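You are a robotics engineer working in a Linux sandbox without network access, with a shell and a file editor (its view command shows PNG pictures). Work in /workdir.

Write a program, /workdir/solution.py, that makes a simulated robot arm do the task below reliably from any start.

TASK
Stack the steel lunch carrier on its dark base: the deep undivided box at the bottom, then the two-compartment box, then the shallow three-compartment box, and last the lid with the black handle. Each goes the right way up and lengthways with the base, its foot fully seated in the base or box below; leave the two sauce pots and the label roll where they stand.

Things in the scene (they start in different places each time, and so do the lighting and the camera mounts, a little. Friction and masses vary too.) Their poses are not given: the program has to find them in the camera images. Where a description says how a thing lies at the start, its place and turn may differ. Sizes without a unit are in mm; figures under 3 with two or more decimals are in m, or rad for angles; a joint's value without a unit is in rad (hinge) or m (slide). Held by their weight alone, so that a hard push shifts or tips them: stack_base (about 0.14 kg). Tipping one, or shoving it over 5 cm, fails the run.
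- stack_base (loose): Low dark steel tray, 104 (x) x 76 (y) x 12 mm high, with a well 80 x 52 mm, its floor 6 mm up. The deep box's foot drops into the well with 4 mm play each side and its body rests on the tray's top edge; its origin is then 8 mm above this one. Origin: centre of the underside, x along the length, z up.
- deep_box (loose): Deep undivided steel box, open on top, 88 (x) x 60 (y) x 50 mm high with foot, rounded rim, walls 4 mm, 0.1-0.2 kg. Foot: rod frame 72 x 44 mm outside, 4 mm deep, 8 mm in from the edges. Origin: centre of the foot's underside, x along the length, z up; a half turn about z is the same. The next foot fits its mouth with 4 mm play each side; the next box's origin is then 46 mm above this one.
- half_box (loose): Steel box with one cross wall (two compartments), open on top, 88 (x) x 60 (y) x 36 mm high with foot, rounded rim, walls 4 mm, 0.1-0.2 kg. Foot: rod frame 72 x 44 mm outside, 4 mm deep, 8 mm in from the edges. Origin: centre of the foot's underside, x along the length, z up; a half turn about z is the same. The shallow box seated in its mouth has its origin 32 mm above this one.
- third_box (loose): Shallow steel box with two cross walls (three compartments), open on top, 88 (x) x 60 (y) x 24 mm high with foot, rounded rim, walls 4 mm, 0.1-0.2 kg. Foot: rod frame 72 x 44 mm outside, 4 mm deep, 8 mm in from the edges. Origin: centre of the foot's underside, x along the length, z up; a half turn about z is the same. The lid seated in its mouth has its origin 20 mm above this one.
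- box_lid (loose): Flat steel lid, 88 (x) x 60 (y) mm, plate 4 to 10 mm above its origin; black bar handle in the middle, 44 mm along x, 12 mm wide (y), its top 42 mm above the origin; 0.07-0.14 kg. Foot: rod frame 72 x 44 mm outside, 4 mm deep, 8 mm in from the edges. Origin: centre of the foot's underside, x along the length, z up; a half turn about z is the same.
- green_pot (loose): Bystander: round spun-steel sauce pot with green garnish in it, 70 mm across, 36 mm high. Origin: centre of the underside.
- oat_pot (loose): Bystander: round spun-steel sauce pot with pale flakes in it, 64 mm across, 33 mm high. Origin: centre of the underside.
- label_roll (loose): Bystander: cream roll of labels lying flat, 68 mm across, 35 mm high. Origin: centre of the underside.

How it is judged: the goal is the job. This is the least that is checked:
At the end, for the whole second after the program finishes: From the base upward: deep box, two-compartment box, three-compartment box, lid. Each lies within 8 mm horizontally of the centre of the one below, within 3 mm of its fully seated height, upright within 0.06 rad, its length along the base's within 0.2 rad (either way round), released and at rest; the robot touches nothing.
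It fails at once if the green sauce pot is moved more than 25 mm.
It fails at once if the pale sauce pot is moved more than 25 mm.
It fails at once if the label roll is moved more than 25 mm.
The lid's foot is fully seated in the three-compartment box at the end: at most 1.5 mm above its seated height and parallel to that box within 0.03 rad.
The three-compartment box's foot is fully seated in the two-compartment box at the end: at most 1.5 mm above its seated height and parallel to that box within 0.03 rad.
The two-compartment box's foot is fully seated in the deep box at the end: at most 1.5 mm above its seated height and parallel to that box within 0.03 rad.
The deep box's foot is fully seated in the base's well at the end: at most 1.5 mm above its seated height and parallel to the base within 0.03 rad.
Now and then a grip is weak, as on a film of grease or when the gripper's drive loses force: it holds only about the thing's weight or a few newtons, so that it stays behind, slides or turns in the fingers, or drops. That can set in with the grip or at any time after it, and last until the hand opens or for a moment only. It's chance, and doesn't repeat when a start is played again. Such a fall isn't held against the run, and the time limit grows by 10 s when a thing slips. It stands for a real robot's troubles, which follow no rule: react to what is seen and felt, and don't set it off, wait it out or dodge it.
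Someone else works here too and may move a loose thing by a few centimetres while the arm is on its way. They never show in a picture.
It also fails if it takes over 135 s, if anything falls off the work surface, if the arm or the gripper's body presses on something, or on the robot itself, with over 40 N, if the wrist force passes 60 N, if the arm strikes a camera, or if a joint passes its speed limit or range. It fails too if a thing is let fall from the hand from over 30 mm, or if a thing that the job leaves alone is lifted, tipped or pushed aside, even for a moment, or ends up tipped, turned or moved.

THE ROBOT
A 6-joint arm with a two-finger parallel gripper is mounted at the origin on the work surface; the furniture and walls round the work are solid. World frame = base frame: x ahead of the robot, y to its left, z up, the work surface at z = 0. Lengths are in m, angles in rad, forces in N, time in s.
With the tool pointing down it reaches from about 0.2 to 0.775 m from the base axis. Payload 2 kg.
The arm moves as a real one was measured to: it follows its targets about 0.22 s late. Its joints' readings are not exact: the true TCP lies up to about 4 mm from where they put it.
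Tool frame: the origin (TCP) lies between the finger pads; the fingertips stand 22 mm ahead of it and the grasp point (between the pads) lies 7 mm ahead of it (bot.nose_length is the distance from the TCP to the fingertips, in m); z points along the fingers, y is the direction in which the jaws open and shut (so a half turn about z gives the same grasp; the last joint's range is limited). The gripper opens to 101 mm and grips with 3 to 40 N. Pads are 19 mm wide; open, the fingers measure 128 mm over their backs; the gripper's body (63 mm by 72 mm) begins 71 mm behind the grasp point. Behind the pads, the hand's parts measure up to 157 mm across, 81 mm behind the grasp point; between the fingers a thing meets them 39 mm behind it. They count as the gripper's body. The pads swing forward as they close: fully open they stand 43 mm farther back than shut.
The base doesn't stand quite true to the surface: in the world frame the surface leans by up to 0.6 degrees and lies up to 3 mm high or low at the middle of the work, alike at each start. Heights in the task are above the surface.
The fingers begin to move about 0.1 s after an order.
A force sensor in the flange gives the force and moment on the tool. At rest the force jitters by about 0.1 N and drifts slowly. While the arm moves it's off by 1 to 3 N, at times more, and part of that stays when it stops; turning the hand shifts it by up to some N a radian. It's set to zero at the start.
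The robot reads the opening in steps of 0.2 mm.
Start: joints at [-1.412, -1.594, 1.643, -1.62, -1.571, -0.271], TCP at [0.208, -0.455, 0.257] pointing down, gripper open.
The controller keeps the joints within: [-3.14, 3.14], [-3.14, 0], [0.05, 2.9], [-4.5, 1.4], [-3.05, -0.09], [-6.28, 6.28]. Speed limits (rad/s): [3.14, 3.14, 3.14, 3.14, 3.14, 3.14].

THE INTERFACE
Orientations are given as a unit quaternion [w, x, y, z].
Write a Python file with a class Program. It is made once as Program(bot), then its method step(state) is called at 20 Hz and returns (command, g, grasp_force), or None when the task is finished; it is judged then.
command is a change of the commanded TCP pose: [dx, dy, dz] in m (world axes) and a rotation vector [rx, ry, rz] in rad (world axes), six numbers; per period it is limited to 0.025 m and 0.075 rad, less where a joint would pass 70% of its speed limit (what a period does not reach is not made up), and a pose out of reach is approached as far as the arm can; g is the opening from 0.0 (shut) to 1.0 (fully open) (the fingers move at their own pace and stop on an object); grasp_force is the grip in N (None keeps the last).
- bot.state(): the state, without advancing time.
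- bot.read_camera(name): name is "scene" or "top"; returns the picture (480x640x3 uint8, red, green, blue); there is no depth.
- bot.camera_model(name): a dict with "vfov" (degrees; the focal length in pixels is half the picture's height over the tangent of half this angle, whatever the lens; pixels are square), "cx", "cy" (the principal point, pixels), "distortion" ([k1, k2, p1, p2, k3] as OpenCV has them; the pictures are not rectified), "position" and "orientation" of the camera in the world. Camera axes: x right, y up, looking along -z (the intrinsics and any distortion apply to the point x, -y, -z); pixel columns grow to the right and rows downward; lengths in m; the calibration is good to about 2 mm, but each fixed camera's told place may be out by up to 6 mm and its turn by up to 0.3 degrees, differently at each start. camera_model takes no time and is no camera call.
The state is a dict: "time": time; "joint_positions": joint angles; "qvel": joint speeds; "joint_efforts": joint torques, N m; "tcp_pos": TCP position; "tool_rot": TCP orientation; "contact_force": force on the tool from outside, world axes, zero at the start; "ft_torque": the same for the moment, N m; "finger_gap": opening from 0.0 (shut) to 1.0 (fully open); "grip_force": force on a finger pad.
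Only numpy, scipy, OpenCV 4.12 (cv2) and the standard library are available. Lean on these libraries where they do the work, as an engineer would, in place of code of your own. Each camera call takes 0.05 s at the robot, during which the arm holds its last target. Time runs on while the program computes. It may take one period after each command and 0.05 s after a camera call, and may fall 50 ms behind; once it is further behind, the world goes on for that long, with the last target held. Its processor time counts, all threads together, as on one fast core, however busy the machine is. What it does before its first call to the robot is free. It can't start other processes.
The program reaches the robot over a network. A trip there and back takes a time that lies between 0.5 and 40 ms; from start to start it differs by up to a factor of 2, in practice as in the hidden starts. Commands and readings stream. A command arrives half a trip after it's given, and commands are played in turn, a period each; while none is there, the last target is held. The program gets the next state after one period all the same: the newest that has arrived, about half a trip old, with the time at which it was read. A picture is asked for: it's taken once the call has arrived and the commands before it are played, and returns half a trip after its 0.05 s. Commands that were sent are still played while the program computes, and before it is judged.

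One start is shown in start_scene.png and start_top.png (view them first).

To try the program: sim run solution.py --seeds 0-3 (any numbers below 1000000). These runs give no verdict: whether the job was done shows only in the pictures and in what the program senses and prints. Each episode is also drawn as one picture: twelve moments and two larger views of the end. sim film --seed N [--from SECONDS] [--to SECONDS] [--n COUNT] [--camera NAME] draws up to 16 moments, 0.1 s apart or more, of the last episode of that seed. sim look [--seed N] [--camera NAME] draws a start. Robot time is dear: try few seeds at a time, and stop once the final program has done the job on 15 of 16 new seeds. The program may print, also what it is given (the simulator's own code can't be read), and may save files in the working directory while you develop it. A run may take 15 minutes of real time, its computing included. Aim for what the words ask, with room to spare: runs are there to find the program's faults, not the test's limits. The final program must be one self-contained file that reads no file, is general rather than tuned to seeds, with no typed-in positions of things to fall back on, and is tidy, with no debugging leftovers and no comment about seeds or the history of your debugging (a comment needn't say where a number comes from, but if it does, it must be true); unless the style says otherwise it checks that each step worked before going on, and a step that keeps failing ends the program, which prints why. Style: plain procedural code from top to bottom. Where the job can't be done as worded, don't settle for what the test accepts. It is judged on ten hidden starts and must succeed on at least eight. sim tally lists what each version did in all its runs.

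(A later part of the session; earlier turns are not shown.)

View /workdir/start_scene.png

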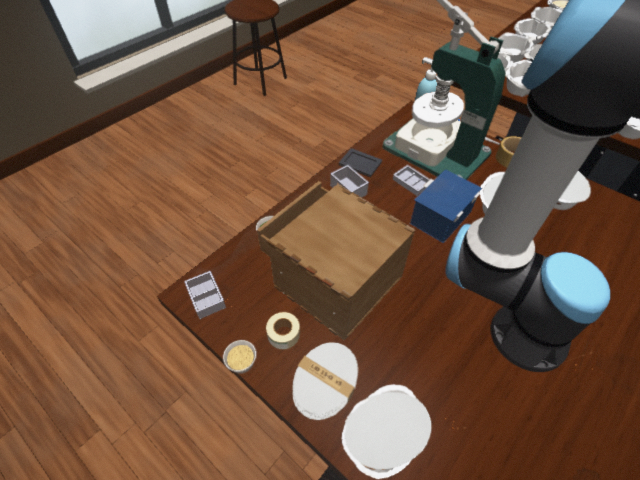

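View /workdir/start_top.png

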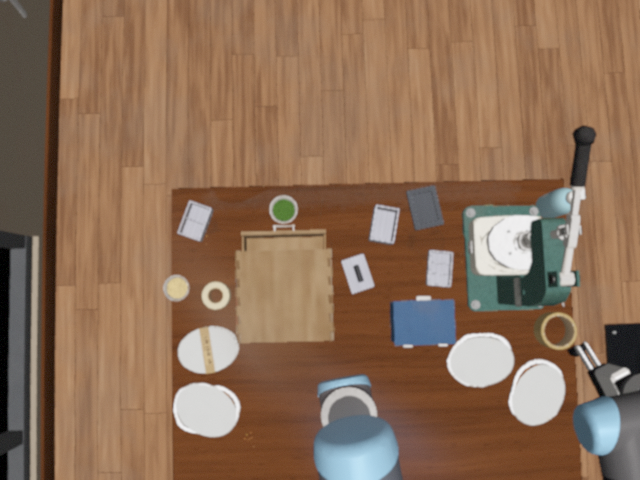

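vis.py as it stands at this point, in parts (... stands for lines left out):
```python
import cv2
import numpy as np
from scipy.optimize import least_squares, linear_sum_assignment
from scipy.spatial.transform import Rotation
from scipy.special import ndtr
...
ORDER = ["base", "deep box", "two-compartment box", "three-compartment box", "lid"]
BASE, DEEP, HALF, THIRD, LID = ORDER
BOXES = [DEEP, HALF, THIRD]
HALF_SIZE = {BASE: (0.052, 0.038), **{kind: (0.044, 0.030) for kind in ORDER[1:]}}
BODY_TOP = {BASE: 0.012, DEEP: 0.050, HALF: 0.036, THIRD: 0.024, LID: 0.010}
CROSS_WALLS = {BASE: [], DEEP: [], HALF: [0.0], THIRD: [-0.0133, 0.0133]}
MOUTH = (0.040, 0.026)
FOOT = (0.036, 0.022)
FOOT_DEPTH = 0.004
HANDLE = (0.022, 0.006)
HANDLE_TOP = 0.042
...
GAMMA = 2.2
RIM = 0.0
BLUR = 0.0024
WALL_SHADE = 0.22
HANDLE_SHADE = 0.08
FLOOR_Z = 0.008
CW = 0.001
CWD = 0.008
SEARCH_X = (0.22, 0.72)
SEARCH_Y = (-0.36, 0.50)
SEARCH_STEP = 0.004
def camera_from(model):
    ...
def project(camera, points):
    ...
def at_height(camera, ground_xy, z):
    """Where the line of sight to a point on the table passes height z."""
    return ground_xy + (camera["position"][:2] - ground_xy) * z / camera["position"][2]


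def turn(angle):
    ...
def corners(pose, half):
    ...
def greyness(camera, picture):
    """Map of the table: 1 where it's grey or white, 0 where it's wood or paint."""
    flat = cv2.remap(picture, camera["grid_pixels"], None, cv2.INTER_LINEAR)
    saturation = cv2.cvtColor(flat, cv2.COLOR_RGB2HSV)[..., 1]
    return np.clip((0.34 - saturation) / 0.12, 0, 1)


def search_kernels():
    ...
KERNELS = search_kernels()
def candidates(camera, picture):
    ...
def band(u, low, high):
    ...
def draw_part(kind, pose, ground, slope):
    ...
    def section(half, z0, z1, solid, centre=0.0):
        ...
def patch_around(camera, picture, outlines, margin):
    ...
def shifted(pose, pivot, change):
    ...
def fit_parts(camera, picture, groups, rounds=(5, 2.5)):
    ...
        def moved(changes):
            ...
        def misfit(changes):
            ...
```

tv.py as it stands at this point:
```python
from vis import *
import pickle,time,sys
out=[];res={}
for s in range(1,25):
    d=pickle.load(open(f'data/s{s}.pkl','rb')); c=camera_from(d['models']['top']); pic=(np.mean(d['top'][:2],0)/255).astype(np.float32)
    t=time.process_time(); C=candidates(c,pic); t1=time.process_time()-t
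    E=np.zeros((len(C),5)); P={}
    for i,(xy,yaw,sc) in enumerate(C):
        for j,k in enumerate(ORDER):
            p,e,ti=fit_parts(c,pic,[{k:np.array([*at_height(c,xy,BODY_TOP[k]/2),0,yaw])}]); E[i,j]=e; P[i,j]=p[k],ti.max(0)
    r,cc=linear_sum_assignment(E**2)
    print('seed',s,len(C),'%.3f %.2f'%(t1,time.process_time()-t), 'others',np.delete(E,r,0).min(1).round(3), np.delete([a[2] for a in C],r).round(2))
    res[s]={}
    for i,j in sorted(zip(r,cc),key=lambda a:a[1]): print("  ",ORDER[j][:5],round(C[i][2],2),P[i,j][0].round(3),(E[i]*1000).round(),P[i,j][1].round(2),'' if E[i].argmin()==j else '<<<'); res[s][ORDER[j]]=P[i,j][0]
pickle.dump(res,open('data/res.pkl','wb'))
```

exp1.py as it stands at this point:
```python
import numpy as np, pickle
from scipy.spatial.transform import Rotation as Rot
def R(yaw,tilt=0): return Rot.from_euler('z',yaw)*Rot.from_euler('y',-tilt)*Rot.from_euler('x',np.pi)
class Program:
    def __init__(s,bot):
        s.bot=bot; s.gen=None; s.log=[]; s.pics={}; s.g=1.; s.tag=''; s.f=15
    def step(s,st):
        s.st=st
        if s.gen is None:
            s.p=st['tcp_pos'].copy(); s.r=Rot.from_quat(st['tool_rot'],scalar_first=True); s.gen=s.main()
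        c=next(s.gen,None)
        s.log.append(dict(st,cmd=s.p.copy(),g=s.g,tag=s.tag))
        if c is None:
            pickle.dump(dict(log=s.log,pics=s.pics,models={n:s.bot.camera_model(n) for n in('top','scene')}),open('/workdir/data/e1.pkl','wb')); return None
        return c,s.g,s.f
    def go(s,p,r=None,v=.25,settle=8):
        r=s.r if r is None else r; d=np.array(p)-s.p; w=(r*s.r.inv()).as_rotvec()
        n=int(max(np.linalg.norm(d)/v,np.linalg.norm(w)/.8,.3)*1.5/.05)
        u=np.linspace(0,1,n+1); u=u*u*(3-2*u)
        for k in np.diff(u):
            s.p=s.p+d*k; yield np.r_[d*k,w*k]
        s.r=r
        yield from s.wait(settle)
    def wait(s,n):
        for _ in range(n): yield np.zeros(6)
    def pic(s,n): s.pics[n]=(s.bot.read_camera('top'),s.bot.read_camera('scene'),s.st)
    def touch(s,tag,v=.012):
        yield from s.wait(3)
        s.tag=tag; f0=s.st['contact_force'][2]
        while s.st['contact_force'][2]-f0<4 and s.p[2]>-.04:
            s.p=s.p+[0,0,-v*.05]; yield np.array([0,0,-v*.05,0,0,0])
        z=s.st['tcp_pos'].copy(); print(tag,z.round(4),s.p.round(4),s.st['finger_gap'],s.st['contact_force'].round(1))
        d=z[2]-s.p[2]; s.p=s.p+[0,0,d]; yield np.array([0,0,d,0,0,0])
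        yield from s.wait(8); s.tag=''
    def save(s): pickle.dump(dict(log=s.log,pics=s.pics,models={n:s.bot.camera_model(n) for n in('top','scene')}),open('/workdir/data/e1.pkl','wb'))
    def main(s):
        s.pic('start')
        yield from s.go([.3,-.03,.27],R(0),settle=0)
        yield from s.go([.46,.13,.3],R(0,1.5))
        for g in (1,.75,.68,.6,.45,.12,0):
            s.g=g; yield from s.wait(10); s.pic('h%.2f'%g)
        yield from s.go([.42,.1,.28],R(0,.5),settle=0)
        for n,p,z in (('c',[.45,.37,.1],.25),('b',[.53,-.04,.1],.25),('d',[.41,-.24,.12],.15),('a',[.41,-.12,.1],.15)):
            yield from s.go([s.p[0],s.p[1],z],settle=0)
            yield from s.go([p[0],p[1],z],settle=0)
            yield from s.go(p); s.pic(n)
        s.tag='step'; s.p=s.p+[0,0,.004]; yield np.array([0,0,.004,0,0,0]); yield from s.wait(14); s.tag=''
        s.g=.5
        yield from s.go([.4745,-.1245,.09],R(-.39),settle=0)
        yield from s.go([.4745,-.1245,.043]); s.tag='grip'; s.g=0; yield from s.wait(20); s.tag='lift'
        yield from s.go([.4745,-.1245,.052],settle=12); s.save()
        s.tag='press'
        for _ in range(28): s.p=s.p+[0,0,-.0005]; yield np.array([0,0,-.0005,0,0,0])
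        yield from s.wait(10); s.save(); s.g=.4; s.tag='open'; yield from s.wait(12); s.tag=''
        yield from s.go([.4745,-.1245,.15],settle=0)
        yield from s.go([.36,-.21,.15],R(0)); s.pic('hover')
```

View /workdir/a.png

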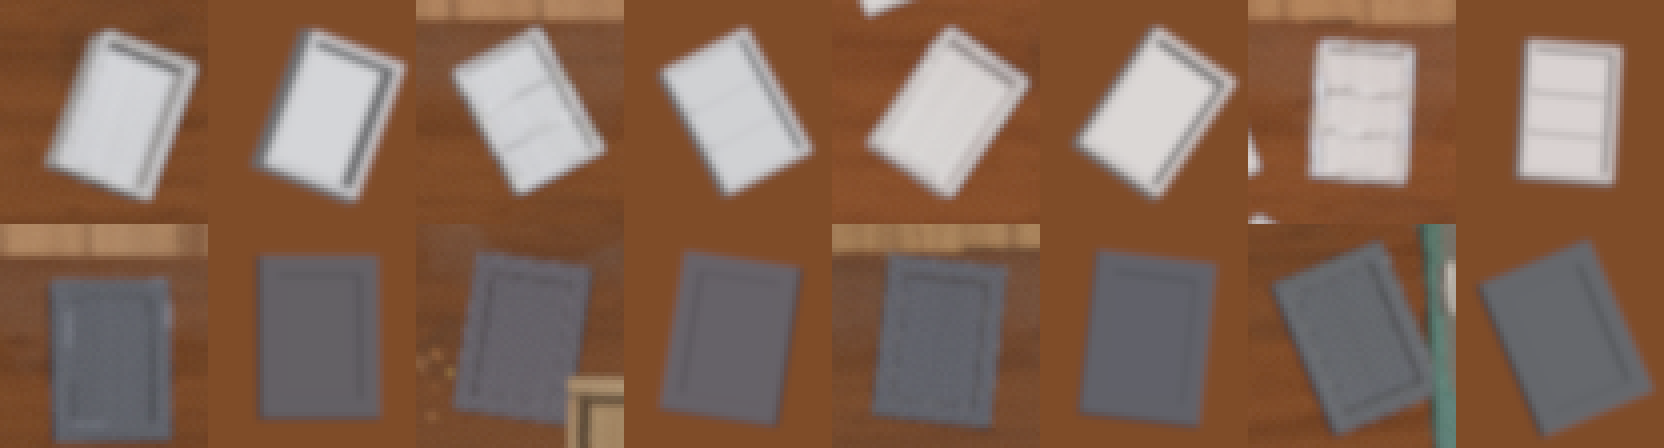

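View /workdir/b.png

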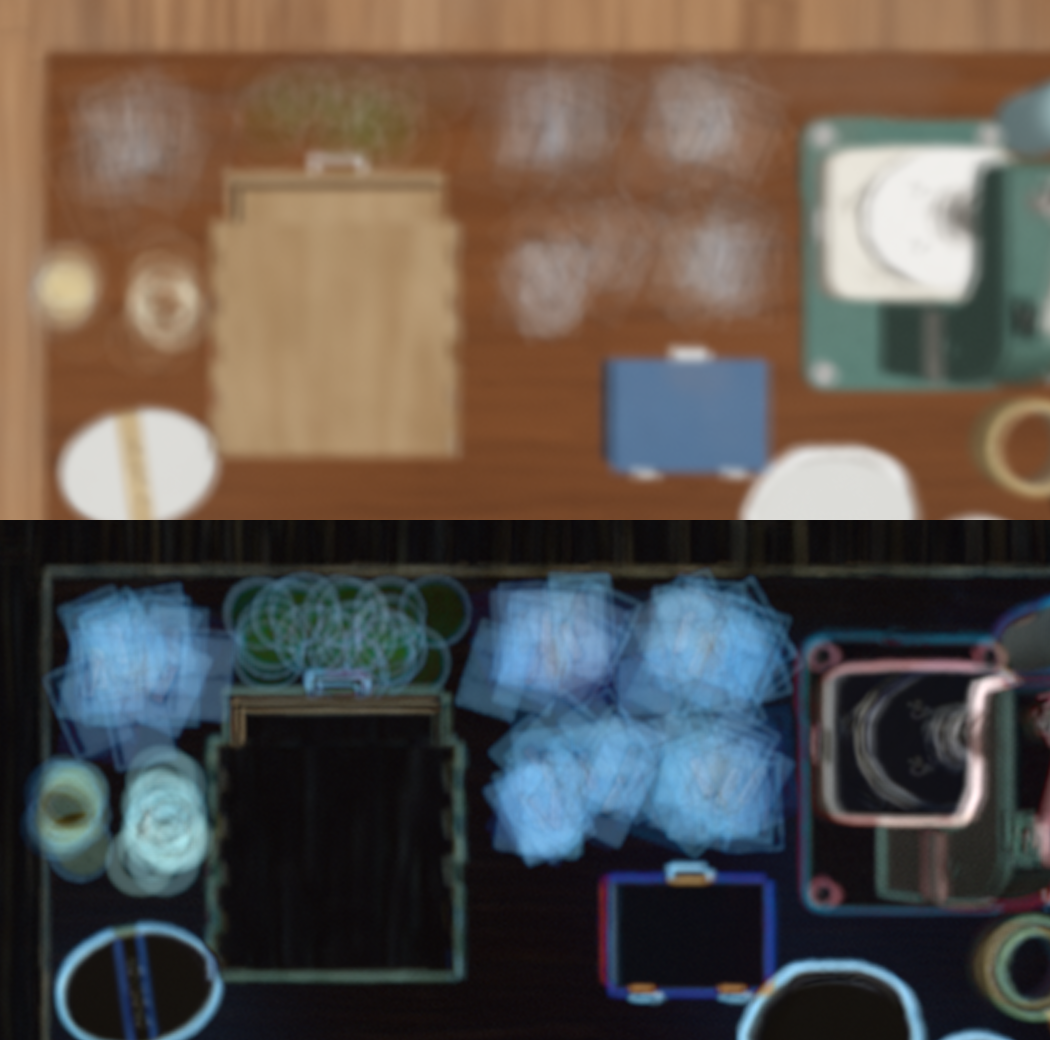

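```bash
cd /workdir; cat > solution.py <<'E'
"""Stack the lunch carrier on its base: deep box, two- and three-compartment box, lid.

Parts are found by fitting a drawn model of them to the top camera's picture. Before each grip
and after each release the hand leans back, so that one picture shows the part and the fingertips;
the fingertips give the local offset between camera and arm. A part is lowered until it touches,
and is gripped and placed again if the picture doesn't show its foot inside the mouth below.

A pose is [x, y, z, yaw] of a part's origin as the camera sees it, z counted from the table.
Functions that take robot time are generators which yield one motion command per period.
"""
from types import SimpleNamespace

import cv2
import numpy as np
from scipy.ndimage import map_coordinates
from scipy.optimize import least_squares, linear_sum_assignment
from scipy.spatial.transform import Rotation
from scipy.special import ndtr

cv2.setNumThreads(1)

# The parts.
ORDER = ["base", "deep box", "two-compartment box", "three-compartment box", "lid"]
BASE, DEEP, HALF, THIRD, LID = ORDER
HALF_SIZE = {BASE: (0.052, 0.038), **{kind: (0.044, 0.030) for kind in ORDER[1:]}}
BODY_TOP = {BASE: 0.012, DEEP: 0.050, HALF: 0.036, THIRD: 0.024, LID: 0.010}
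HEIGHT = {**BODY_TOP, LID: 0.042}
CROSS_WALLS = {BASE: [], DEEP: [], HALF: [0.0], THIRD: [-0.0133, 0.0133]}
MOUTH, FOOT, HANDLE = (0.040, 0.026), (0.036, 0.022), (0.022, 0.006)  # half sizes
FOOT_DEPTH = 0.004

# The fixed furniture, to be kept clear of: x from, x to, y from, y to, height.
CRATE = (0.284, 0.492, 0.045, 0.263, 0.170)
BLUE_BOX = (0.260, 0.366, -0.248, -0.100, 0.090)
FURNITURE = [CRATE, BLUE_BOX,
             (0.492, 0.535, 0.056, 0.251, 0.157),    # the crate's drawer
             (0.535, 0.555, 0.129, 0.182, 0.157),    # the drawer's handle
             (0.366, 0.378, -0.195, -0.150, 0.090),  # the blue box's latch
             (0.330, 0.600, -0.400, -0.303, 0.020),  # the press: plate
             (0.420, 0.575, -0.400, -0.315, 0.060),  # tray
             (0.430, 0.560, -0.400, -0.316, 0.146),  # disc
             (0.335, 0.600, -0.430, -0.375, 0.420)]  # frame and lever
BYSTANDER_HEIGHT = 0.036
TABLE_Z = 0.0015

# The top camera. Shades are shares of a level steel face's brightness in linear light.
GAMMA = 2.2
BLUR = 0.0024
WALL_SHADE, HANDLE_SHADE = 0.22, 0.08
SEARCH_X, SEARCH_Y, SEARCH_STEP = (0.20, 0.72), (-0.36, 0.50), 0.004
GOOD_FIT = 0.045

# The hand and its motions.
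PERIOD = 0.05
MAX_GAP = 0.101
NOSE = 0.022
PAD = (0.019, 0.0135, 0.030)  # width, thickness, length
FINGER_LINK = 0.055
JAW_MARGIN = 0.006
GRIP, LIGHT_GRIP = 20.0, 4.0
SPEED, ACCELERATION, TURN_SPEED = 0.40, 1.0, 1.3
TOUCH_SPEED, TOUCH_FORCE, BUMP_FORCE = 0.011, 3.0, 15.0
LOOK_LEAN = 0.45
CLEAR_VIEW = (0.27, -0.12)  # with the hand here the arm hides none of the work
SEAT_MARGIN = 0.0006
ATTEMPTS = 5


class Retry(Exception):
    """A step went wrong and can be tried again."""


class GiveUp(Exception):
    """The job can't be finished."""


# ---------------------------------------------------------------- geometry

def turn(angle):
    return np.array([[np.cos(angle), -np.sin(angle)], [np.sin(angle), np.cos(angle)]])


def nearest_half_turn(angle, reference):
    return reference + (angle - reference + np.pi / 2) % np.pi - np.pi / 2


def corners(pose, half):
    return pose[:2] + (np.array([[1, 1], [1, -1], [-1, -1], [-1, 1]]) * half) @ turn(pose[3]).T


def distance_to_oblong(points, centre, yaw, half):
    """Signed distance in the plane, negative inside."""
    beyond = np.abs((points - centre) @ turn(yaw)) - half
    return np.linalg.norm(np.maximum(beyond, 0), axis=-1) + np.minimum(beyond.max(-1), 0)


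def filled_oblong(centre, yaw, half, height):
    """Points (x, y, height) that cover an oblong."""
    axes = [np.linspace(-h, h, int(h / 0.003) + 2) for h in half]
    xy = centre + np.stack(np.meshgrid(*axes), -1).reshape(-1, 2) @ turn(yaw).T
    return np.c_[xy, np.full(len(xy), height)]


def is_over(furniture, xy):
    return furniture[0] < xy[0] < furniture[1] and furniture[2] < xy[1] < furniture[3]


def seated_on(kind, pose):
    """The pose of a part that is seated in the middle of this one."""
    return pose + (0, 0, BODY_TOP[kind] - FOOT_DEPTH, 0)


def foot_play(pose, below):
    """The least gap between a part's foot and the mouth below it; negative if it's on the rim."""
    return -distance_to_oblong(corners(pose, FOOT), below[:2], below[3], MOUTH).max()


# ---------------------------------------------------------------- the top camera

def camera_from(model):
    """The camera in OpenCV's convention, with each pixel's line of sight and a grid on the table."""
    focal = 240 / np.tan(np.radians(model["vfov"]) / 2)
    to_world = Rotation.from_quat(model["orientation"], scalar_first=True) * Rotation.from_euler("x", np.pi)
    camera = SimpleNamespace(matrix=np.array([[focal, 0, model["cx"]], [0, focal, model["cy"]], [0, 0, 1]]),
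                             distortion=np.array(model["distortion"], float),
                             position=np.array(model["position"], float) - (0, 0, TABLE_Z),
                             rvec=to_world.inv().as_rotvec())
    camera.tvec = -to_world.inv().apply(camera.position)
    pixels = np.mgrid[:640, :480].T.reshape(-1, 1, 2).astype(float)
    ideal = cv2.undistortPoints(pixels, camera.matrix, camera.distortion)[:, 0]
    rays = to_world.apply(np.c_[ideal, np.ones(len(ideal))])
    camera.slope = (rays[:, :2] / rays[:, 2:]).reshape(480, 640, 2)
    camera.ground = camera.position[:2] - camera.slope * camera.position[2]
    camera.grid = np.stack(np.meshgrid(np.arange(*SEARCH_X, SEARCH_STEP), np.arange(*SEARCH_Y, SEARCH_STEP),
                                       indexing="ij"), -1)
    camera.grid_pixels = project(camera, np.pad(camera.grid, ((0, 0), (0, 0), (0, 1)))).astype(np.float32)
    return camera


def project(camera, points):
    points = np.asarray(points, float)
    pixels = cv2.projectPoints(points.reshape(-1, 3), camera.rvec, camera.tvec, camera.matrix, camera.distortion)[0]
    return pixels.reshape(points.shape[:-1] + (2,))


def at_height(camera, ground_xy, z):
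    """Where the line of sight to a point on the table passes height z."""
    return ground_xy + (camera.position[:2] - ground_xy) * z / camera.position[2]


def take_picture(rig):
    return rig.bot.read_camera("top").astype(np.float32) / 255


def greyness(camera, picture):
    """Map of the table: 1 where it's grey or white, 0 where it's wood or paint."""
    flat = cv2.remap(picture, camera.grid_pixels, None, cv2.INTER_LINEAR)
    saturation = cv2.cvtColor(flat, cv2.COLOR_RGB2HSV)[..., 1]
    return np.clip((0.34 - saturation) / 0.12, 0, 1)


def candidates(camera, picture, least_score):
    """Rough (ground position, yaw) of each grey oblong of about a part's size."""
    grey = greyness(camera, picture)
    cells = np.moveaxis(np.mgrid[-19:20, -19:20], 0, -1) * SEARCH_STEP
    yaws, scores = np.arange(-np.pi / 2, np.pi / 2, np.pi / 16), []
    for yaw in yaws:
        outside = distance_to_oblong(cells, 0, yaw, HALF_SIZE[DEEP])
        core, margin = outside < 0.003, (outside > 0.008) & (outside < 0.018)
        scores.append(cv2.filter2D(grey, -1, core / core.sum() - margin / margin.sum()))
    best, best_yaw, found = np.max(scores, 0), yaws[np.argmax(scores, 0)], []
    while best.max() > least_score:
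        cell = np.unravel_index(best.argmax(), best.shape)
        found.append((camera.grid[cell], best_yaw[cell]))
        best[np.linalg.norm(camera.grid - camera.grid[cell], axis=-1) < 0.05] = 0
    return found


def band(u, reach):
    """Blurred indicator of |u| < reach."""
    return np.maximum(ndtr((u + reach) / BLUR) - ndtr((u - reach) / BLUR), 0)


def draw_part(kind, pose, ground, slope):
    """For some lines of sight: the part's coverage, and its brightness, end walls and side walls."""
    origin = (ground + slope * pose[2] - pose[:2]) @ turn(pose[3])
    slope = slope @ turn(pose[3])
    lean = slope.mean(0)

    def meets(half, z0, z1, x=0.0):
        """Lines that are inside an oblong somewhere between two heights."""
        middle = origin + slope * (z0 + z1) / 2 - (x, 0)
        across = np.array([-lean[1], lean[0]]) / (np.hypot(*lean) + 1e-9)
        return np.minimum(band(middle, half + np.abs(lean) * (z1 - z0) / 2).prod(1),
                          band(middle @ across, np.abs(across) @ half + BLUR))

    def stays_in(half, z0, z1, x=0.0):
        """Lines that are inside an oblong all the way between two heights."""
        return band(origin + slope * (z0 + z1) / 2 - (x, 0), half - np.abs(lean) * (z1 - z0) / 2).prod(1)

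    half, top = HALF_SIZE[kind], BODY_TOP[kind]
    cover = meets(half, 0 if kind == BASE else FOOT_DEPTH, top)
    level = stays_in(half, top, top)
    if kind != LID:
        floor = 0.006 if kind == BASE else 0.008
        level += stays_in(MOUTH, floor, top) - stays_in(MOUTH, top, top)
    walls = cover - level
    brightness = level + WALL_SHADE * walls
    if kind == LID:
        brightness *= 1 - (1 - HANDLE_SHADE) * meets(HANDLE, top, HEIGHT[LID])
    for x in CROSS_WALLS.get(kind, []):
        wall, wall_top = (0.001, 0.023), top - 0.008
        brightness -= (1 - WALL_SHADE) * (meets(wall, floor, wall_top, x) - stays_in(wall, wall_top, wall_top, x))
    beyond = np.abs(origin + slope * top / 2) - half
    at_end = ndtr((beyond[:, 0] - beyond[:, 1]) / BLUR)
    return cover, np.c_[brightness, walls * at_end, walls * (1 - at_end)]


def pixels_around(camera, picture, poses, margin, plain_background):
    """Lines of sight, colours and guessed background of the pixels on and just round some parts."""
    outlines = [project(camera, [[*xy, pose[2] + z] for xy in corners(pose, HALF_SIZE[kind])
                                 for z in (0, BODY_TOP[kind])]) for kind, pose in poses.items()]
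    low = np.clip(np.vstack(outlines).min(0) - margin - 4, 0, (600, 440)).astype(int)
    high = (np.vstack(outlines).max(0) + margin + 5).astype(int)
    window = np.s_[low[1]:high[1], low[0]:high[0]]
    patch = picture[window]
    outside = np.ones(patch.shape[:2], np.uint8)
    for outline in outlines:
        cv2.fillConvexPoly(outside, cv2.convexHull(np.round(outline - low).astype(np.int32)), 0)
    used = cv2.distanceTransform(outside, cv2.DIST_L2, 3) <= margin
    if plain_background:
        background = np.median(patch[~used], 0)
    else:
        background = cv2.inpaint(np.uint8(patch * 255 + 0.5), np.uint8(used), 2, cv2.INPAINT_NS)[used] / 255
    return camera.ground[window][used], camera.slope[window][used], patch[used] ** GAMMA, background ** GAMMA


def shift_group(group, change):
    """A group of parts after a shift (mm) and a turn (1/40 rad) about its lowest one."""
    pivot, angle = next(iter(group.values()))[:2], change[2] / 40
    return {kind: np.array([*(pivot + turn(angle) @ (pose[:2] - pivot) + change[:2] / 1000), pose[2], pose[3] + angle])
            for kind, pose in group.items()}


def misfit(changes, groups, ground, slope, colours, background):
    """Picture minus drawing, relative to the parts' brightness. Tints and wall shades are solved for."""
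    bare, layers = np.ones(len(ground)), np.zeros((len(ground), 4))
    for group, change in zip(groups, changes.reshape(-1, 3)):
        for kind, pose in shift_group(group, change).items():
            cover, drawn = draw_part(kind, pose, ground, slope)
            bare *= 1 - cover
            layers *= 1 - cover[:, None]
            if kind == BASE:
                layers[:, 0] += drawn[:, 0]
            else:
                layers[:, 1:] += drawn
    basis = np.hstack([np.kron(layers[:, :2], np.eye(3)), np.repeat(layers[:, 2:], 3, 0)])
    own = (colours - bare[:, None] * background).ravel()
    weights = np.linalg.solve(basis.T @ basis + np.diag([1e-6] * 6 + [15.0] * 2), basis.T @ own)
    sensitivity = (np.repeat(colours.mean(1), 3) + 0.05) ** (1 / GAMMA - 1) / GAMMA
    return (own - basis @ weights) * sensitivity / max(weights[:6].max(), 0.01) ** (1 / GAMMA)


def fit_parts(camera, picture, groups, rough):
    """Fit rigid groups of parts ({kind: pose}, lowest first). Returns all poses and the error left."""
    poses = {kind: pose for group in groups for kind, pose in group.items()}
    for _ in range(4):
        pixels = pixels_around(camera, picture, poses, 5 if rough else 2.5, rough)
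        result = least_squares(misfit, np.zeros(3 * len(groups)), args=(groups, *pixels),
                               loss="soft_l1", f_scale=0.05, x_scale=5.0, ftol=3e-3, max_nfev=10)
        groups = [shift_group(group, change) for group, change in zip(groups, result.x.reshape(-1, 3))]
        poses = {kind: pose for group in groups for kind, pose in group.items()}
        if not rough and np.abs(result.x).max() < 1.5:
            break
        rough = False
    return poses, np.sqrt(np.mean(result.fun ** 2))


def guess_pose(camera, kind, candidate, z):
    ground_xy, yaw = candidate
    return np.array([*at_height(camera, ground_xy, z + BODY_TOP[kind] / 2), z, yaw])


def identify_parts(camera, picture):
    """Poses of all five parts on the table, or None if one is missing."""
    found = candidates(camera, picture, 0.65)
    if len(found) < len(ORDER):
        return None
    poses, errors = {}, np.ones((len(found), len(ORDER)))
    for row, candidate in enumerate(found):
        for column, kind in enumerate(ORDER):
            guess = {kind: guess_pose(camera, kind, candidate, 0.0)}
            fitted, errors[row, column] = fit_parts(camera, picture, [guess], rough=True)
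            poses[row, column] = fitted[kind]
    rows, columns = linear_sum_assignment(errors ** 2)
    if errors[rows, columns].max() > 2 * GOOD_FIT:
        return None
    return {ORDER[column]: poses[row, column] for row, column in zip(rows, columns)}


def bystander_points(camera, picture, parts):
    """Points (x, y, height) of the pots, the roll and whatever else is pale and isn't a part."""
    xy = at_height(camera, camera.grid[greyness(camera, picture) > 0.5], BYSTANDER_HEIGHT / 2)
    for kind, pose in parts.items():
        xy = xy[distance_to_oblong(xy, pose[:2], pose[3], HALF_SIZE[kind]) > 0.014]
    return np.c_[xy, np.full(len(xy), BYSTANDER_HEIGHT)]


def fingertip_offset(camera, picture, position, rotation):
    """Where the camera sees the shut, leaning fingertips minus where the arm reports them, or None."""
    block = np.array([[x * PAD[0] / 2, y * PAD[1], NOSE - z * PAD[2]] for x in (-1, 1) for y in (-1, 1) for z in (0, 1)])
    block = position - (0, 0, TABLE_Z) + rotation.apply(block)
    hull = cv2.convexHull(project(camera, block).astype(np.float32))[:, 0].astype(float)
    tip = block[::2].mean(0)
    per_metre = (project(camera, tip + np.eye(3)[:2] * 0.001) - project(camera, tip)).T / 0.001
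    ahead = per_metre @ rotation.apply([0, 0, 1])[:2]
    ahead /= np.linalg.norm(ahead)

    # Points and outward normals along the foremost part of the pads' outline.
    points, normals = [], []
    for start, end in zip(hull, np.roll(hull, -1, 0)):
        length = np.linalg.norm(end - start)
        along = (end - start) / length
        for s in np.arange(0.25, length, 0.5):
            points.append(start + s * along)
            normals.append([along[1], -along[0]])
    points, normals = np.array(points), np.array(normals)
    front = points @ ahead > (hull @ ahead).max() - 4.5
    points, normals = points[front], normals[front]

    def brightness(pixels):
        return map_coordinates(picture.max(2) ** GAMMA, [pixels[..., 1], pixels[..., 0]], order=1)

    # Find the shift with black inside the outline and none outside, then refine it on the edges.
    shifts = np.mgrid[-8:8.5:0.5, -8:8.5:0.5].reshape(2, -1).T
    inner, outer = np.minimum(brightness(shifts[:, None] + [[points - 1.5 * normals], [points + 1.5 * normals]]), 0.1)
    contrast = (outer - inner).mean(1)
    if contrast.max() < 0.045:
        return None
    shift = shifts[contrast.argmax()]
    steps = np.linspace(-2.5, 2.5, 21)
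    for _ in range(3):
        profiles = brightness(points[:, None] + shift + normals[:, None] * steps[:, None])
        dark = np.median(profiles[:, 0])
        cover = np.clip((profiles[:, -1:] - profiles) / np.maximum(profiles[:, -1:] - dark, 0.01), 0, 1)
        edges = steps[0] + np.trapezoid(cover, steps)
        result = least_squares(lambda change: normals @ change[:2] + change[2] - edges, np.zeros(3),
                               loss="soft_l1", f_scale=0.2)
        shift = shift + result.x[:2]
    print("DBG tip", tip.round(3), (np.linalg.solve(per_metre, shift) * 1000).round(1), result.x[2].round(2), np.median(np.abs(result.fun)).round(2), contrast.max().round(3))
    return np.linalg.solve(per_metre, shift) if np.median(np.abs(result.fun)) < 0.4 else None


# ---------------------------------------------------------------- keeping track of the parts

def stack_poses(rig):
    return {kind: rig.parts[kind] for kind in rig.stack}


def is_on_stack(rig, kind):
    pose, top = rig.parts[kind], rig.parts[rig.stack[-1]]
    return pose[2] > top[2] and np.linalg.norm(pose[:2] - top[:2]) < 0.05


def track(rig, picture, groups):
    """Update parts that may have been moved by some centimetres. Returns whether they were seen."""
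    poses, error = fit_parts(rig.camera, picture, groups, rough=False)
    if error > GOOD_FIT:
        kind, top = list(groups[-1].items())[-1]
        others = [pose for name, pose in rig.parts.items() if name not in poses]
        for candidate in candidates(rig.camera, picture, 0.55):
            guess = guess_pose(rig.camera, kind, candidate, top[2])
            distance = np.linalg.norm(guess[:2] - top[:2])
            if distance > 0.08 or any(np.linalg.norm(guess[:2] - pose[:2]) < 0.035 for pose in others):
                continue
            change = np.r_[(guess[:2] - top[:2]) * 1000, (nearest_half_turn(guess[3], top[3]) - top[3]) * 40]
            for moved in ([groups[0], shift_group(groups[1], change)],) * (len(groups) - 1) + (
                    [shift_group(group, change) for group in groups],):
                fit = fit_parts(rig.camera, picture, moved, rough=True)
                poses, error = min((poses, error), fit, key=lambda pair: pair[1])
    print("DBG track %.1f" % rig.state["time"], list(poses)[-1], list(poses.values())[-1].round(4), "err %.3f" % error)
    if error > GOOD_FIT:
        return False
    rig.parts.update(poses)
    return True


def track_part(rig, picture, kind):
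    """Update one part, together with the stack if it lies on it."""
    if kind in rig.stack:
        return track(rig, picture, [stack_poses(rig)])
    under = [stack_poses(rig)] if is_on_stack(rig, kind) else []
    return track(rig, picture, under + [{kind: rig.parts[kind]}])


def search_for(rig, picture, kind):
    """Look everywhere for a lost part: on the table, the furniture, the stack and the other parts."""
    del rig.parts[kind]
    piles = [stack_poses(rig)] + [{name: pose} for name, pose in rig.parts.items() if name not in rig.stack]
    fits = []
    for candidate in candidates(rig.camera, picture, 0.45):
        supports = [([], furniture[4]) for furniture in (CRATE, BLUE_BOX)
                    if is_over(furniture, at_height(rig.camera, candidate[0], furniture[4]))] or [([], 0.0)]
        for pile in piles:
            name, top = list(pile.items())[-1]
            distance = np.linalg.norm(guess_pose(rig.camera, name, candidate, top[2])[:2] - top[:2])
            if distance < 0.035:
                supports = [([pile], seated_on(name, top)[2])]
        for under, z in supports:
            guess = {kind: guess_pose(rig.camera, kind, candidate, z)}
            poses, error = fit_parts(rig.camera, picture, under + [guess], rough=True)
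            print("DBG search", poses[kind].round(3), "err %.3f" % error, len(under))
            if under and fit_parts(rig.camera, picture, under, rough=False)[1] < error * 1.2:
                continue
            fits.append((poses, error))
    poses, error = min(fits, key=lambda pair: pair[1], default=({}, np.inf))
    if error > 1.5 * GOOD_FIT:
        raise GiveUp(f"the {kind} isn't to be seen lying the right way up")
    rig.parts.update(poses)


def to_arm(rig, xy):
    """A point as the camera sees it, in the arm's coordinates, by the fingertip sightings near it."""
    if not rig.sightings:
        return xy
    places, offsets = np.array(rig.sightings).transpose(1, 0, 2)
    weights = (np.linalg.norm(places - xy, axis=1) ** 2 + 0.03 ** 2) ** -2
    return xy - weights @ offsets / weights.sum()


def obstacles(rig, without=()):
    """Points (x, y, height) on everything that stands in the work area."""
    return np.vstack([rig.fixed_points] + [filled_oblong(pose[:2], pose[3], HALF_SIZE[kind], pose[2] + HEIGHT[kind])
                                           for kind, pose in rig.parts.items() if kind not in without])


def tallest_near(points, start, end, radius):
    """Height of the tallest obstacle within radius of a straight way."""
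    way = np.subtract(end, start)
    share = np.clip((points[:, :2] - start) @ way / (way @ way + 1e-12), 0, 1)
    near = np.linalg.norm(points[:, :2] - start - share[:, None] * way, axis=1) < radius
    return points[near, 2].max(initial=0.0)


# ---------------------------------------------------------------- moving

def hand_rotation(yaw, lean=0.0):
    return Rotation.from_euler("ZYX", [yaw, -lean, np.pi])


def tip_setback(gap):
    """How much farther back the fingertips stand at this opening than shut."""
    return FINGER_LINK * (0.998 - np.sqrt(1 - (0.059 + gap / 2 / FINGER_LINK) ** 2))


def measured_gap(rig):
    return rig.state["finger_gap"] * MAX_GAP


def wait(seconds):
    for _ in range(round(seconds / PERIOD)):
        yield np.zeros(6)


def nudge(rig, shift, rotvec=(0, 0, 0)):
    rig.position = rig.position + shift
    rig.rotation = Rotation.from_rotvec(rotvec) * rig.rotation
    yield np.r_[shift, rotvec]


def check_hold(rig):
    if rig.grasp and measured_gap(rig) < rig.grasp.width - 0.005:
        kind, rig.grasp = rig.grasp.kind, None
        raise Retry(f"the {kind} slipped out of the fingers")


def move(rig, position, rotation=None, speed=SPEED):
    """A smooth straight move, broken off if the hand bumps into something or loses its part."""
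    shift = np.asarray(position) - rig.position
    rotvec = np.zeros(3) if rotation is None else (rotation * rig.rotation.inv()).as_rotvec()
    distance, angle = np.linalg.norm(shift), np.linalg.norm(rotvec)
    duration = max(1.5 * distance / speed, np.sqrt(6 * distance / ACCELERATION), 1.5 * angle / TURN_SPEED)
    phase = np.linspace(0, 1, int(duration / PERIOD) + 2)
    for share in np.diff(phase ** 2 * (3 - 2 * phase)):
        yield from nudge(rig, shift * share, rotvec * share)
        check_hold(rig)
        if np.linalg.norm(rig.state["contact_force"]) > BUMP_FORCE:
            back = rig.state["tcp_pos"] - rig.position - shift / (distance + 1e-9) * 0.008
            for _ in range(int(np.linalg.norm(back) / 0.02) + 1):
                yield from nudge(rig, back / (int(np.linalg.norm(back) / 0.02) + 1))
            yield from wait(0.5)
            raise Retry("the hand bumped into something")


def settle(rig):
    """Wait until the arm stands, and make up whatever its speed limits cut from the last move."""
    for _ in range(3):
        yield from wait(0.25)
        for _ in range(20):
            if np.abs(rig.state["qvel"]).max() < 0.012:
                break
            yield from wait(PERIOD)
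        goal, goal_rotation = rig.position, rig.rotation
        rotation = Rotation.from_quat(rig.state["tool_rot"], scalar_first=True)
        if np.linalg.norm(goal - rig.state["tcp_pos"]) < 0.0015 and (goal_rotation * rotation.inv()).magnitude() < 0.005:
            return
        print("DBG resync", goal - rig.state["tcp_pos"])
        rig.position, rig.rotation = rig.state["tcp_pos"], rotation
        yield from move(rig, goal, goal_rotation)


def travel(rig, position, rotation, opening=None):
    """Go up, across above everything on the way, and down. The jaws are set once the hand is up."""
    held = [rig.grasp.kind] if rig.grasp else []
    underside = rig.grasp.tcp_height + 0.035 if rig.grasp else NOSE + 0.022
    tallest = tallest_near(obstacles(rig, held), rig.position[:2], position[:2], 0.08)
    cruise = tallest + underside + TABLE_Z
    if rig.position[2] < cruise:
        yield from move(rig, [*rig.position[:2], cruise])
    if opening is not None:
        rig.opening = opening
    yield from move(rig, [*position[:2], max(cruise, position[2])], rotation)
    if position[2] < cruise:
        yield from wait(0.2)
        yield from move(rig, position)


def lower_until_touch(rig, lowest_z, force=TOUCH_FORCE):
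    """Sink slowly. Returns the height at which the hand met resistance, or None if it met none."""
    recent = [rig.state["contact_force"][2]]
    while rig.state["tcp_pos"][2] > lowest_z:
        yield from nudge(rig, [0, 0, -TOUCH_SPEED * PERIOD])
        check_hold(rig)
        if rig.state["contact_force"][2] - np.median(recent) > force:
            z = rig.state["tcp_pos"][2]
            yield from nudge(rig, [0, 0, z + 0.002 - rig.position[2]])
            yield from nudge(rig, [0, 0, -0.002])
            return z
        recent.append(rig.state["contact_force"][2])
    return None


# ---------------------------------------------------------------- looking

def look_pose(rig, pose):
    """A leaning pose just behind a part, with the fingertips low, that leaves the part in view."""
    points, best = obstacles(rig), None
    for side in (0.0, -0.02, 0.02, -0.04, 0.04, -0.06, 0.06):
        for yaw in (-0.3, 0.3):
            tip = np.array([pose[0] - 0.085, pose[1] + side])
            z = max(tallest_near(points, tip, tip - turn(yaw)[:, 0] * 0.07, 0.058) + 0.025, pose[2] + 0.06, 0.08)
            tip[0] -= max((tip[0] - rig.camera.position[0]) * (z - pose[2]) / rig.camera.position[2], 0)
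            cost = z + 0.6 * abs(side)
            if best is None or cost < best[0]:
                best = cost, [*tip, z + TABLE_Z], hand_rotation(yaw, LOOK_LEAN)
    _, tip, rotation = best
    return tip - rotation.apply([0, 0, NOSE]), rotation


def picture_from_clear_view(rig):
    height = 0.25 + (rig.grasp.tcp_height if rig.grasp else 0)
    rotation = rig.rotation if rig.grasp else hand_rotation(0.0)
    yield from travel(rig, np.array([*CLEAR_VIEW, height]), rotation)
    yield from wait(0.3)
    return take_picture(rig)


def inspect(rig, kind):
    """Bring the empty hand next to a part and measure both the part and the fingertips there."""
    for _ in range(ATTEMPTS):
        expected = rig.parts[kind]
        yield from travel(rig, *look_pose(rig, expected), opening=0.0)
        yield from settle(rig)
        picture = take_picture(rig)
        position, rotation = rig.state["tcp_pos"], Rotation.from_quat(rig.state["tool_rot"], scalar_first=True)
        offset = fingertip_offset(rig.camera, picture, position, rotation)
        if offset is not None:
            rig.sightings.append((position[:2] + (0.085, 0), offset))
        if not track_part(rig, picture, kind):
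            yield from find_again(rig, kind)
        elif rig.sightings and np.linalg.norm(rig.parts[kind][:2] - expected[:2]) < 0.012:
            return picture
    raise GiveUp(f"no steady view of the {kind} and the fingertips")


def find_again(rig, kind):
    """Take the arm out of the picture and find the stack, the loose parts and above all this one."""
    picture = yield from picture_from_clear_view(rig)
    seen = {name: track_part(rig, picture, name) for name in ORDER[len(rig.stack) - 1:]
            if not (rig.grasp and rig.grasp.kind == name)}
    if kind in rig.stack:
        if not seen[rig.stack[-1]]:
            raise GiveUp("the stack isn't to be seen")
    elif not seen[kind]:
        search_for(rig, picture, kind)


def check_stack(rig):
    """With a part in hand, stop short of the stack and see whether it still stands where it did."""
    top = rig.parts[rig.stack[-1]]
    spot = np.array([at_height(rig.camera, top[:2] - (0.065, 0), 0.5)[0] - 0.07, top[1]])
    middle = (CRATE[2] + CRATE[3]) / 2
    if max(top[1], rig.position[1]) > CRATE[2]:
        spot = np.array([np.clip(spot[0], CRATE[0] + 0.06, CRATE[1] - 0.08), middle])
    tallest = tallest_near(obstacles(rig, [rig.grasp.kind]), rig.position[:2], spot, 0.08)
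    height = max(tallest, top[2] + HEIGHT[rig.stack[-1]]) + rig.grasp.tcp_height + 0.035 + TABLE_Z
    yield from travel(rig, np.array([*spot, height]), hand_over(rig, rig.grasp, top)[1])
    yield from wait(0.2)
    if not track_part(rig, take_picture(rig), rig.stack[-1]):
        yield from find_again(rig, rig.stack[-1])


# ---------------------------------------------------------------- gripping and placing

def hand_over(rig, grasp, pose):
    """The TCP's position and rotation when a part with this pose is held in this grasp."""
    yaw = nearest_half_turn(pose[3] + grasp.yaw, grasp.hand_yaw)
    xy = to_arm(rig, pose[:2]) + turn(yaw)[:, 0] * grasp.shift
    return np.array([*xy, TABLE_Z + pose[2] + grasp.tcp_height]), hand_rotation(yaw)


def hand_clearance(points, grasp, pose):
    """The least sideways gap between the opened hand and the obstacles when it comes down on a part."""
    yaw = nearest_half_turn(pose[3] + grasp.yaw, grasp.hand_yaw)
    centre = pose[:2] + turn(yaw)[:, 0] * grasp.shift
    tip = pose[2] + grasp.tcp_height - NOSE + tip_setback(grasp.width)
    inner = grasp.opening / 2
    clearance = np.inf
    for half, underside in (((PAD[0] / 2, inner + PAD[1]), tip - 0.003),       # fingers
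                            ((0.015, inner + 0.029), tip + 0.034),             # knuckles
                            ((0.034, 0.038), pose[2] + grasp.tcp_height + 0.06)):  # body
        gaps = distance_to_oblong(points[points[:, 2] > underside, :2], centre, yaw, half)
        clearance = min(clearance, gaps.min(initial=np.inf))
    return clearance


def choose_grasp(rig, kind):
    """The grasp with room enough at the part and at the stack; best across the middle of the width."""
    pose = rig.parts[kind]
    goal = seated_on(rig.stack[-1], rig.parts[rig.stack[-1]])
    if kind == LID:
        tip, options = 0.018, [(0.0, 2 * HANDLE[1], 0.0)]
    else:
        tip = max(0.010, BODY_TOP[kind] - 0.028)
        options = [(0.0, 2 * HALF_SIZE[kind][1], shift) for shift in (0, -0.008, 0.008, -0.016, 0.016, -0.024, 0.024)]
        options += [(np.pi / 2, 2 * HALF_SIZE[kind][0], shift) for shift in (0, -0.008, 0.008)]
    points = obstacles(rig, [kind])
    points = points[np.min([np.linalg.norm(points[:, :2] - at[:2], axis=1) for at in (pose, goal)], 0) < 0.13]
    best = None
    for yaw, width, shift in options:
        grasp = SimpleNamespace(kind=kind, yaw=yaw, width=width, shift=shift,
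                                hand_yaw=nearest_half_turn(pose[3] + yaw, 0.0),
                                opening=width + (0.024 if kind == LID else 2 * JAW_MARGIN),
                                tcp_height=tip + NOSE - tip_setback(width))
        grasp.clearance = min(hand_clearance(points, grasp, at) for at in (pose, goal))
        score = min(grasp.clearance, 0.008) - 0.15 * abs(shift) - (0.003 if yaw else 0)
        if best is None or score > best[0]:
            best = score, grasp
    print("DBG grasp", kind, "yaw %.1f shift %.3f clear %.3f" % (best[1].yaw, best[1].shift, best[1].clearance))
    if best[1].clearance < -0.004:
        raise GiveUp(f"no room for the fingers round the {kind}")
    return best[1]


def set_jaws(rig, opening):
    """Move the fingers and wait until they stand."""
    rig.opening = opening
    yield from wait(0.2)
    for _ in range(20):
        before = measured_gap(rig)
        yield from wait(PERIOD)
        if abs(measured_gap(rig) - before) < 0.0003:
            break


def pick(rig, kind):
    """Grip a part that has just been inspected and lift it off its support."""
    grasp = choose_grasp(rig, kind)
    position, rotation = hand_over(rig, grasp, rig.parts[kind])
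    tips_at_top = TABLE_Z + rig.parts[kind][2] + HEIGHT[kind] + NOSE - tip_setback(grasp.opening)
    above = np.array([*position[:2], max(tips_at_top, position[2]) + 0.005])
    rig.grip = GRIP
    yield from travel(rig, above, rotation, opening=grasp.opening)
    yield from settle(rig)
    if (yield from lower_until_touch(rig, max(above[2] - 0.008, position[2] + 0.003))) is not None:
        raise Retry(f"a finger came down on the {kind}")
    yield from move(rig, position, speed=0.05)
    yield from wait(0.2)
    yield from set_jaws(rig, max(grasp.width - 0.012, 0))
    print("DBG grip %.1f gap %.1f force %.1f" % (rig.state["time"], measured_gap(rig) * 1000, rig.state["grip_force"]), rig.state["contact_force"].round(1))
    if abs(measured_gap(rig) - grasp.width) > 0.004 or rig.state["grip_force"] < GRIP / 2:
        yield from set_jaws(rig, grasp.opening)
        raise Retry(f"no firm grip on the {kind}")
    rig.grasp = grasp
    yield from nudge(rig, [0, 0, 0.001])
    yield from wait(0.15)
    yield from move(rig, position + (0, 0, 0.015), speed=0.06)


def lower_onto_stack(rig, headroom):
    """Bring the held part down on the stack. Returns how far above its seat it touched."""
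    position, rotation = hand_over(rig, rig.grasp, seated_on(rig.stack[-1], rig.parts[rig.stack[-1]]))
    above = position + (0, 0, headroom)
    if np.linalg.norm(rig.position - above) < 0.04:
        yield from move(rig, above, rotation)
    else:
        yield from travel(rig, above, rotation)
    yield from settle(rig)
    z = yield from lower_until_touch(rig, position[2] - 0.007)
    if z is None:
        raise Retry(f"nothing under the {rig.grasp.kind} where the stack should be")
    print("DBG touch %.1f early %.1f" % (rig.state["time"], (z - position[2]) * 1000), position.round(3), rig.state["contact_force"].round(1))
    return z - position[2]


def place(rig, from_stack):
    """Carry the held part to the stack, lower it in and let go."""
    kind = rig.grasp.kind
    if not from_stack:
        yield from check_stack(rig)
    early = yield from lower_onto_stack(rig, 0.015 if from_stack else 0.024)
    if early > 0.003 and not from_stack:
        # Either the stack has been moved or the part has shifted in the fingers.
        yield from wait(0.2)
        yield from check_stack(rig)
        early = yield from lower_onto_stack(rig, early + 0.008)
    if early > 0.002:
        # Under a light grip a part that has slid or turned is pushed back level.
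        rig.grip = LIGHT_GRIP
        yield from wait(0.3)
        z = yield from lower_until_touch(rig, rig.position[2] - early + 0.002, force=12.0)
        print("DBG press", z, rig.state["contact_force"].round(1), rig.state["grip_force"])
    yield from wait(0.15)
    opening, rig.grasp = rig.grasp.opening, None
    rig.parts[kind] = seated_on(rig.stack[-1], rig.parts[rig.stack[-1]])
    yield from set_jaws(rig, opening)


def stack_part(rig, kind):
    """Put one part on the stack, again and again until the camera shows it seated."""
    reason = "its foot doesn't go into the mouth below"
    for attempt in range(ATTEMPTS + 1):
        try:
            from_stack = False
            if not rig.grasp:
                picture = yield from inspect(rig, kind)
                from_stack = is_on_stack(rig, kind)
                if from_stack:
                    a, b = rig.parts[kind], rig.parts[rig.stack[-1]]
                    print("DBG seat", kind, ((a[:2] - b[:2]) @ turn(b[3]) * 1000).round(1), "yaw %.3f" % (nearest_half_turn(a[3], b[3]) - b[3]), "play %.1f" % (foot_play(a, b) * 1000))
                if from_stack and foot_play(rig.parts[kind], rig.parts[rig.stack[-1]]) > SEAT_MARGIN:
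                    rig.stack.append(kind)
                    return
                if attempt == ATTEMPTS:
                    break
                for other in ORDER[len(rig.stack) + 1:]:
                    if np.linalg.norm(rig.parts[other][:2] - rig.parts[kind][:2]) < 0.16:
                        track_part(rig, picture, other)
                yield from pick(rig, kind)
            yield from place(rig, from_stack)
        except Retry as trouble:
            reason = trouble
            print(f"{rig.state['time']:.1f} s: {trouble}")
            yield from move(rig, rig.position + (0, 0, 0.03))
            if not rig.grasp:
                yield from find_again(rig, kind)
    raise GiveUp(f"the {kind} isn't seated after {ATTEMPTS} attempts: {reason}")


def run(rig):
    """The whole job."""
    rig.position = rig.state["tcp_pos"]
    rig.rotation = Rotation.from_quat(rig.state["tool_rot"], scalar_first=True)
    try:
        picture = (take_picture(rig) + take_picture(rig)) / 2
        rig.parts = identify_parts(rig.camera, picture)
        if rig.parts is None:
            raise GiveUp("not all five parts are to be seen")
        rig.fixed_points = np.vstack([bystander_points(rig.camera, picture, rig.parts)] + [
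            filled_oblong(((x0 + x1) / 2, (y0 + y1) / 2), 0.0, ((x1 - x0) / 2, (y1 - y0) / 2), height)
            for x0, x1, y0, y1, height in FURNITURE])
        rig.opening = 0.0
        yield from move(rig, [*CLEAR_VIEW, rig.position[2]], hand_rotation(0.0))
        yield from inspect(rig, BASE)
        for kind in ORDER[1:]:
            yield from stack_part(rig, kind)
        print("The carrier is stacked.")
    except (GiveUp, Retry) as trouble:
        print(f"Stopped: {trouble}.")


class Program:
    def __init__(self, bot):
        self.rig = SimpleNamespace(bot=bot, camera=camera_from(bot.camera_model("top")), state=None,
                                   position=None, rotation=None, opening=MAX_GAP, grip=GRIP, grasp=None,
                                   parts=None, stack=[BASE], fixed_points=None, sightings=[])
        self.commands = run(self.rig)

    def step(self, state):
        self.rig.state = state
        command = next(self.commands, None)
        if command is None:
            return None
        return command, min(self.rig.opening / MAX_GAP, 1.0), self.rig.grip
E
cat > tv.py <<'E'
from solution import *
import solution,pickle,time,sys
res=pickle.load(open('data/res.pkl','rb'))
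for s in range(1,25):
    d=pickle.load(open(f'data/s{s}.pkl','rb')); c=camera_from(d['models']['top']); pic=(np.mean(d['top'][:2],0)/255).astype(np.float32)
    t=time.process_time(); P=identify_parts(c,pic); t=time.process_time()-t
    E=np.array([[fit_parts(c,pic,[{k:P[j]}],False)[1] for k in ORDER] for j in ORDER])
    import itertools; cs=sorted(sum(E[1+i,1+p[i]]**2 for i in range(3)) for p in itertools.permutations(range(3)))
    print(s,len(candidates(c,pic,.65)),len(candidates(c,pic,.8)),'%.2fs'%t,(np.diag(E)*1000).round(),'ratio %.2f'%(cs[1]/cs[0]),[float((np.linalg.norm(P[k][:2]-res[s][k][:2])*1000).round(1)) for k in ORDER],end=' ')
    fp=np.vstack([bystander_points(c,pic,P)]+[filled_oblong(((x0 + x1) / 2, (y0 + y1) / 2), 0.0, ((x1 - x0) / 2, (y1 - y0) / 2), height) for x0, x1, y0, y1, height in FURNITURE])
    rig=SimpleNamespace(parts=P,stack=[BASE],fixed_points=fp,camera=c); solution.print=lambda *a:None
    for k in ORDER[1:]:
        g=choose_grasp(rig,k); print('(%d %d %d)'%(g.yaw>0,g.shift*1000,min(g.clearance,.099)*1000),end=' '); P[k]=seated_on(rig.stack[-1],P[rig.stack[-1]]); rig.stack.append(k)
    print()
del solution.print
d=pickle.load(open('data/e1.pkl','rb')); c=camera_from(d['models']['top'])
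for k in 'cbda':
    t,_,st=d['pics'][k]; t0=time.process_time(); print(fingertip_offset(c,t.astype(np.float32)/255,st['tcp_pos'],Rotation.from_quat(st['tool_rot'],scalar_first=True)),time.process_time()-t0)
print([l['tcp_pos'] for l in d['log'] if 18.4<l['time']<18.6])
E
OMP_NUM_THREADS=1 OPENBLAS_NUM_THREADS=1 python3 tv.py
```

```text
1 7 6 2.63s [26. 19. 23. 15. 32.] ratio 3.37 [0.2, 0.5, 0.4, 0.4, 0.4] (0 0 7) (0 0 21) (0 0 21) (0 0 54) 
2 7 5 2.52s [20. 17. 16. 20. 21.] ratio 5.02 [0.2, 0.4, 0.3, 0.6, 0.2] (0 0 14) (0 0 22) (0 0 22) (0 0 39) 
3 7 5 2.84s [20. 12. 15. 16. 29.] ratio 5.21 [0.4, 0.3, 0.4, 0.3, 0.2] (1 0 25) (1 0 17) (1 0 9) (0 0 30) 
4 6 5 1.80s [17. 22. 29. 30. 32.] ratio 2.04 [0.2, 0.6, 0.4, 0.3, 0.4] (0 0 15) (0 0 3) (0 0 59) (0 0 76) 
5 6 5 1.64s [22. 21. 18. 20. 32.] ratio 2.78 [0.4, 0.4, 0.3, 0.2, 0.4] (0 0 21) (0 0 30) (0 0 59) (0 0 21) 
6 6 5 1.70s [47. 18. 21. 17. 25.] ratio 2.95 [0.4, 0.1, 0.2, 0.1, 0.3] (0 8 6) (0 0 14) (0 0 14) (0 0 32) 
7 6 5 1.65s [16. 22. 19. 28. 23.] ratio 3.57 [0.3, 0.4, 0.6, 0.3, 0.2] (0 0 37) (0 0 11) (0 0 12) (0 0 31) 
8 6 5 1.55s [17. 21. 22. 20. 22.] ratio 4.19 [0.3, 0.3, 0.3, 0.1, 0.2] (0 0 53) (0 0 20) (0 0 27) (0 0 41) 
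9 7 5 2.08s [17. 23. 21. 21. 32.] ratio 3.14 [0.2, 0.3, 0.2, 0.2, 0.4] (0 0 36) (0 0 26) (0 0 36) (0 0 63) 
10 7 5 2.18s [17. 15. 16. 19. 19.] ratio 3.94 [0.3, 0.4, 0.3, 0.1, 0.1] (0 0 8) (0 0 45) (0 0 69) (0 0 23) 
11 7 5 2.13s [21. 19. 17. 20. 30.] ratio 4.71 [0.2, 0.8, 0.7, 0.1, 0.3] (0 0 20) (0 0 20) (0 0 20) (0 0 36) 
12 7 5 2.18s [18. 20. 25. 20. 29.] ratio 1.73 [0.2, 0.5, 0.3, 0.1, 0.4] (0 0 40) (0 0 29) (0 0 27) (0 0 58) 
13 7 5 2.26s [17. 19. 24. 18. 27.] ratio 2.39 [0.4, 0.1, 0.2, 0.1, 0.3] (0 0 45) (0 0 35) (0 0 58) (0 0 99) 
14 7 5 2.33s [30. 22. 16. 19. 24.] ratio 3.77 [0.3, 0.4, 0.2, 0.4, 0.3] (1 0 12) (1 0 19) (1 0 22) (0 0 32) 
15 6 5 1.66s [15. 28. 22. 19. 31.] ratio 2.38 [0.3, 0.4, 0.2, 0.2, 0.1] (0 0 38) (0 0 17) (0 0 30) (0 0 36) 
16 6 5 1.71s [19. 22. 25. 19. 22.] ratio 2.73 [0.2, 0.5, 0.4, 0.0, 0.2] (0 0 40) (0 0 20) (0 8 10) (0 0 47) 
17 6 5 1.59s [39. 25. 23. 14. 29.] ratio 1.89 [1.1, 0.5, 0.4, 0.1, 0.4] (0 0 45) (0 0 23) (0 0 24) (0 0 50) 
18 7 6 2.17s [28. 18. 17. 17. 28.] ratio 2.55 [0.4, 0.5, 0.2, 0.2, 0.4] (0 0 51) (0 0 13) (0 0 12) (0 0 52) 
19 6 5 1.60s [18. 26. 24. 18. 20.] ratio 2.90 [0.3, 0.4, 0.4, 0.2, 0.2] (0 0 19) (0 0 19) (0 0 19) (0 0 49) 
20 9 6 3.23s [25. 20. 19. 22. 30.] ratio 1.83 [0.3, 0.2, 0.2, 0.3, 0.2] (0 0 22) (0 0 34) (0 0 26) (0 0 33) 
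21 7 5 2.19s [16. 19. 24. 25. 30.] ratio 1.89 [0.3, 0.6, 0.3, 0.2, 0.3] (0 0 16) (0 0 21) (0 0 21) (0 0 39) 
22 6 5 1.63s [20. 29. 21. 23. 25.] ratio 2.12 [0.2, 0.3, 0.3, 0.2, 0.1] (0 0 27) (0 0 37) (0 0 34) (0 0 33) 
23 7 6 2.35s [28. 17. 25. 20. 28.] ratio 2.55 [0.4, 0.9, 0.4, 0.7, 0.3] (0 0 19) (0 0 6) (0 0 19) (0 0 52) 
24 6 5 1.53s [26. 20. 31. 28. 32.] ratio 2.39 [14.5, 0.2, 0.5, 0.2, 0.3] (0 0 36) (0 0 22) (0 0 61) (0 0 40) 
DBG tip [0.46  0.369 0.08 ] [ 1.8 -2.9] -0.22 0.17 0.082
[ 0.00184092 -0.00292658] 0.06098858199999313
DBG tip [ 0.54  -0.041  0.08 ] [ 3.7 -6.2] -0.59 0.09 0.066
[ 0.0037241  -0.00619527] 0.06087293800000282
DBG tip [ 0.42  -0.241  0.1  ] [ 2.5 -8.9] -0.28 0.11 0.081
[ 0.00250787 -0.00889394] 0.05938163399999041
DBG tip [ 0.42  -0.121  0.08 ] [ 3.4 -8.4] -0.57 0.26 0.08
[ 0.00343506 -0.00844929] 0.059086970999999266
[array([0.49752679, 0.12769316, 0.24973488]), array([0.49987963, 0.11580313, 0.24979047]), array([0.50213379, 0.10407548, 0.24972943]), array([0.50435582, 0.09254752, 0.24969468])]
```

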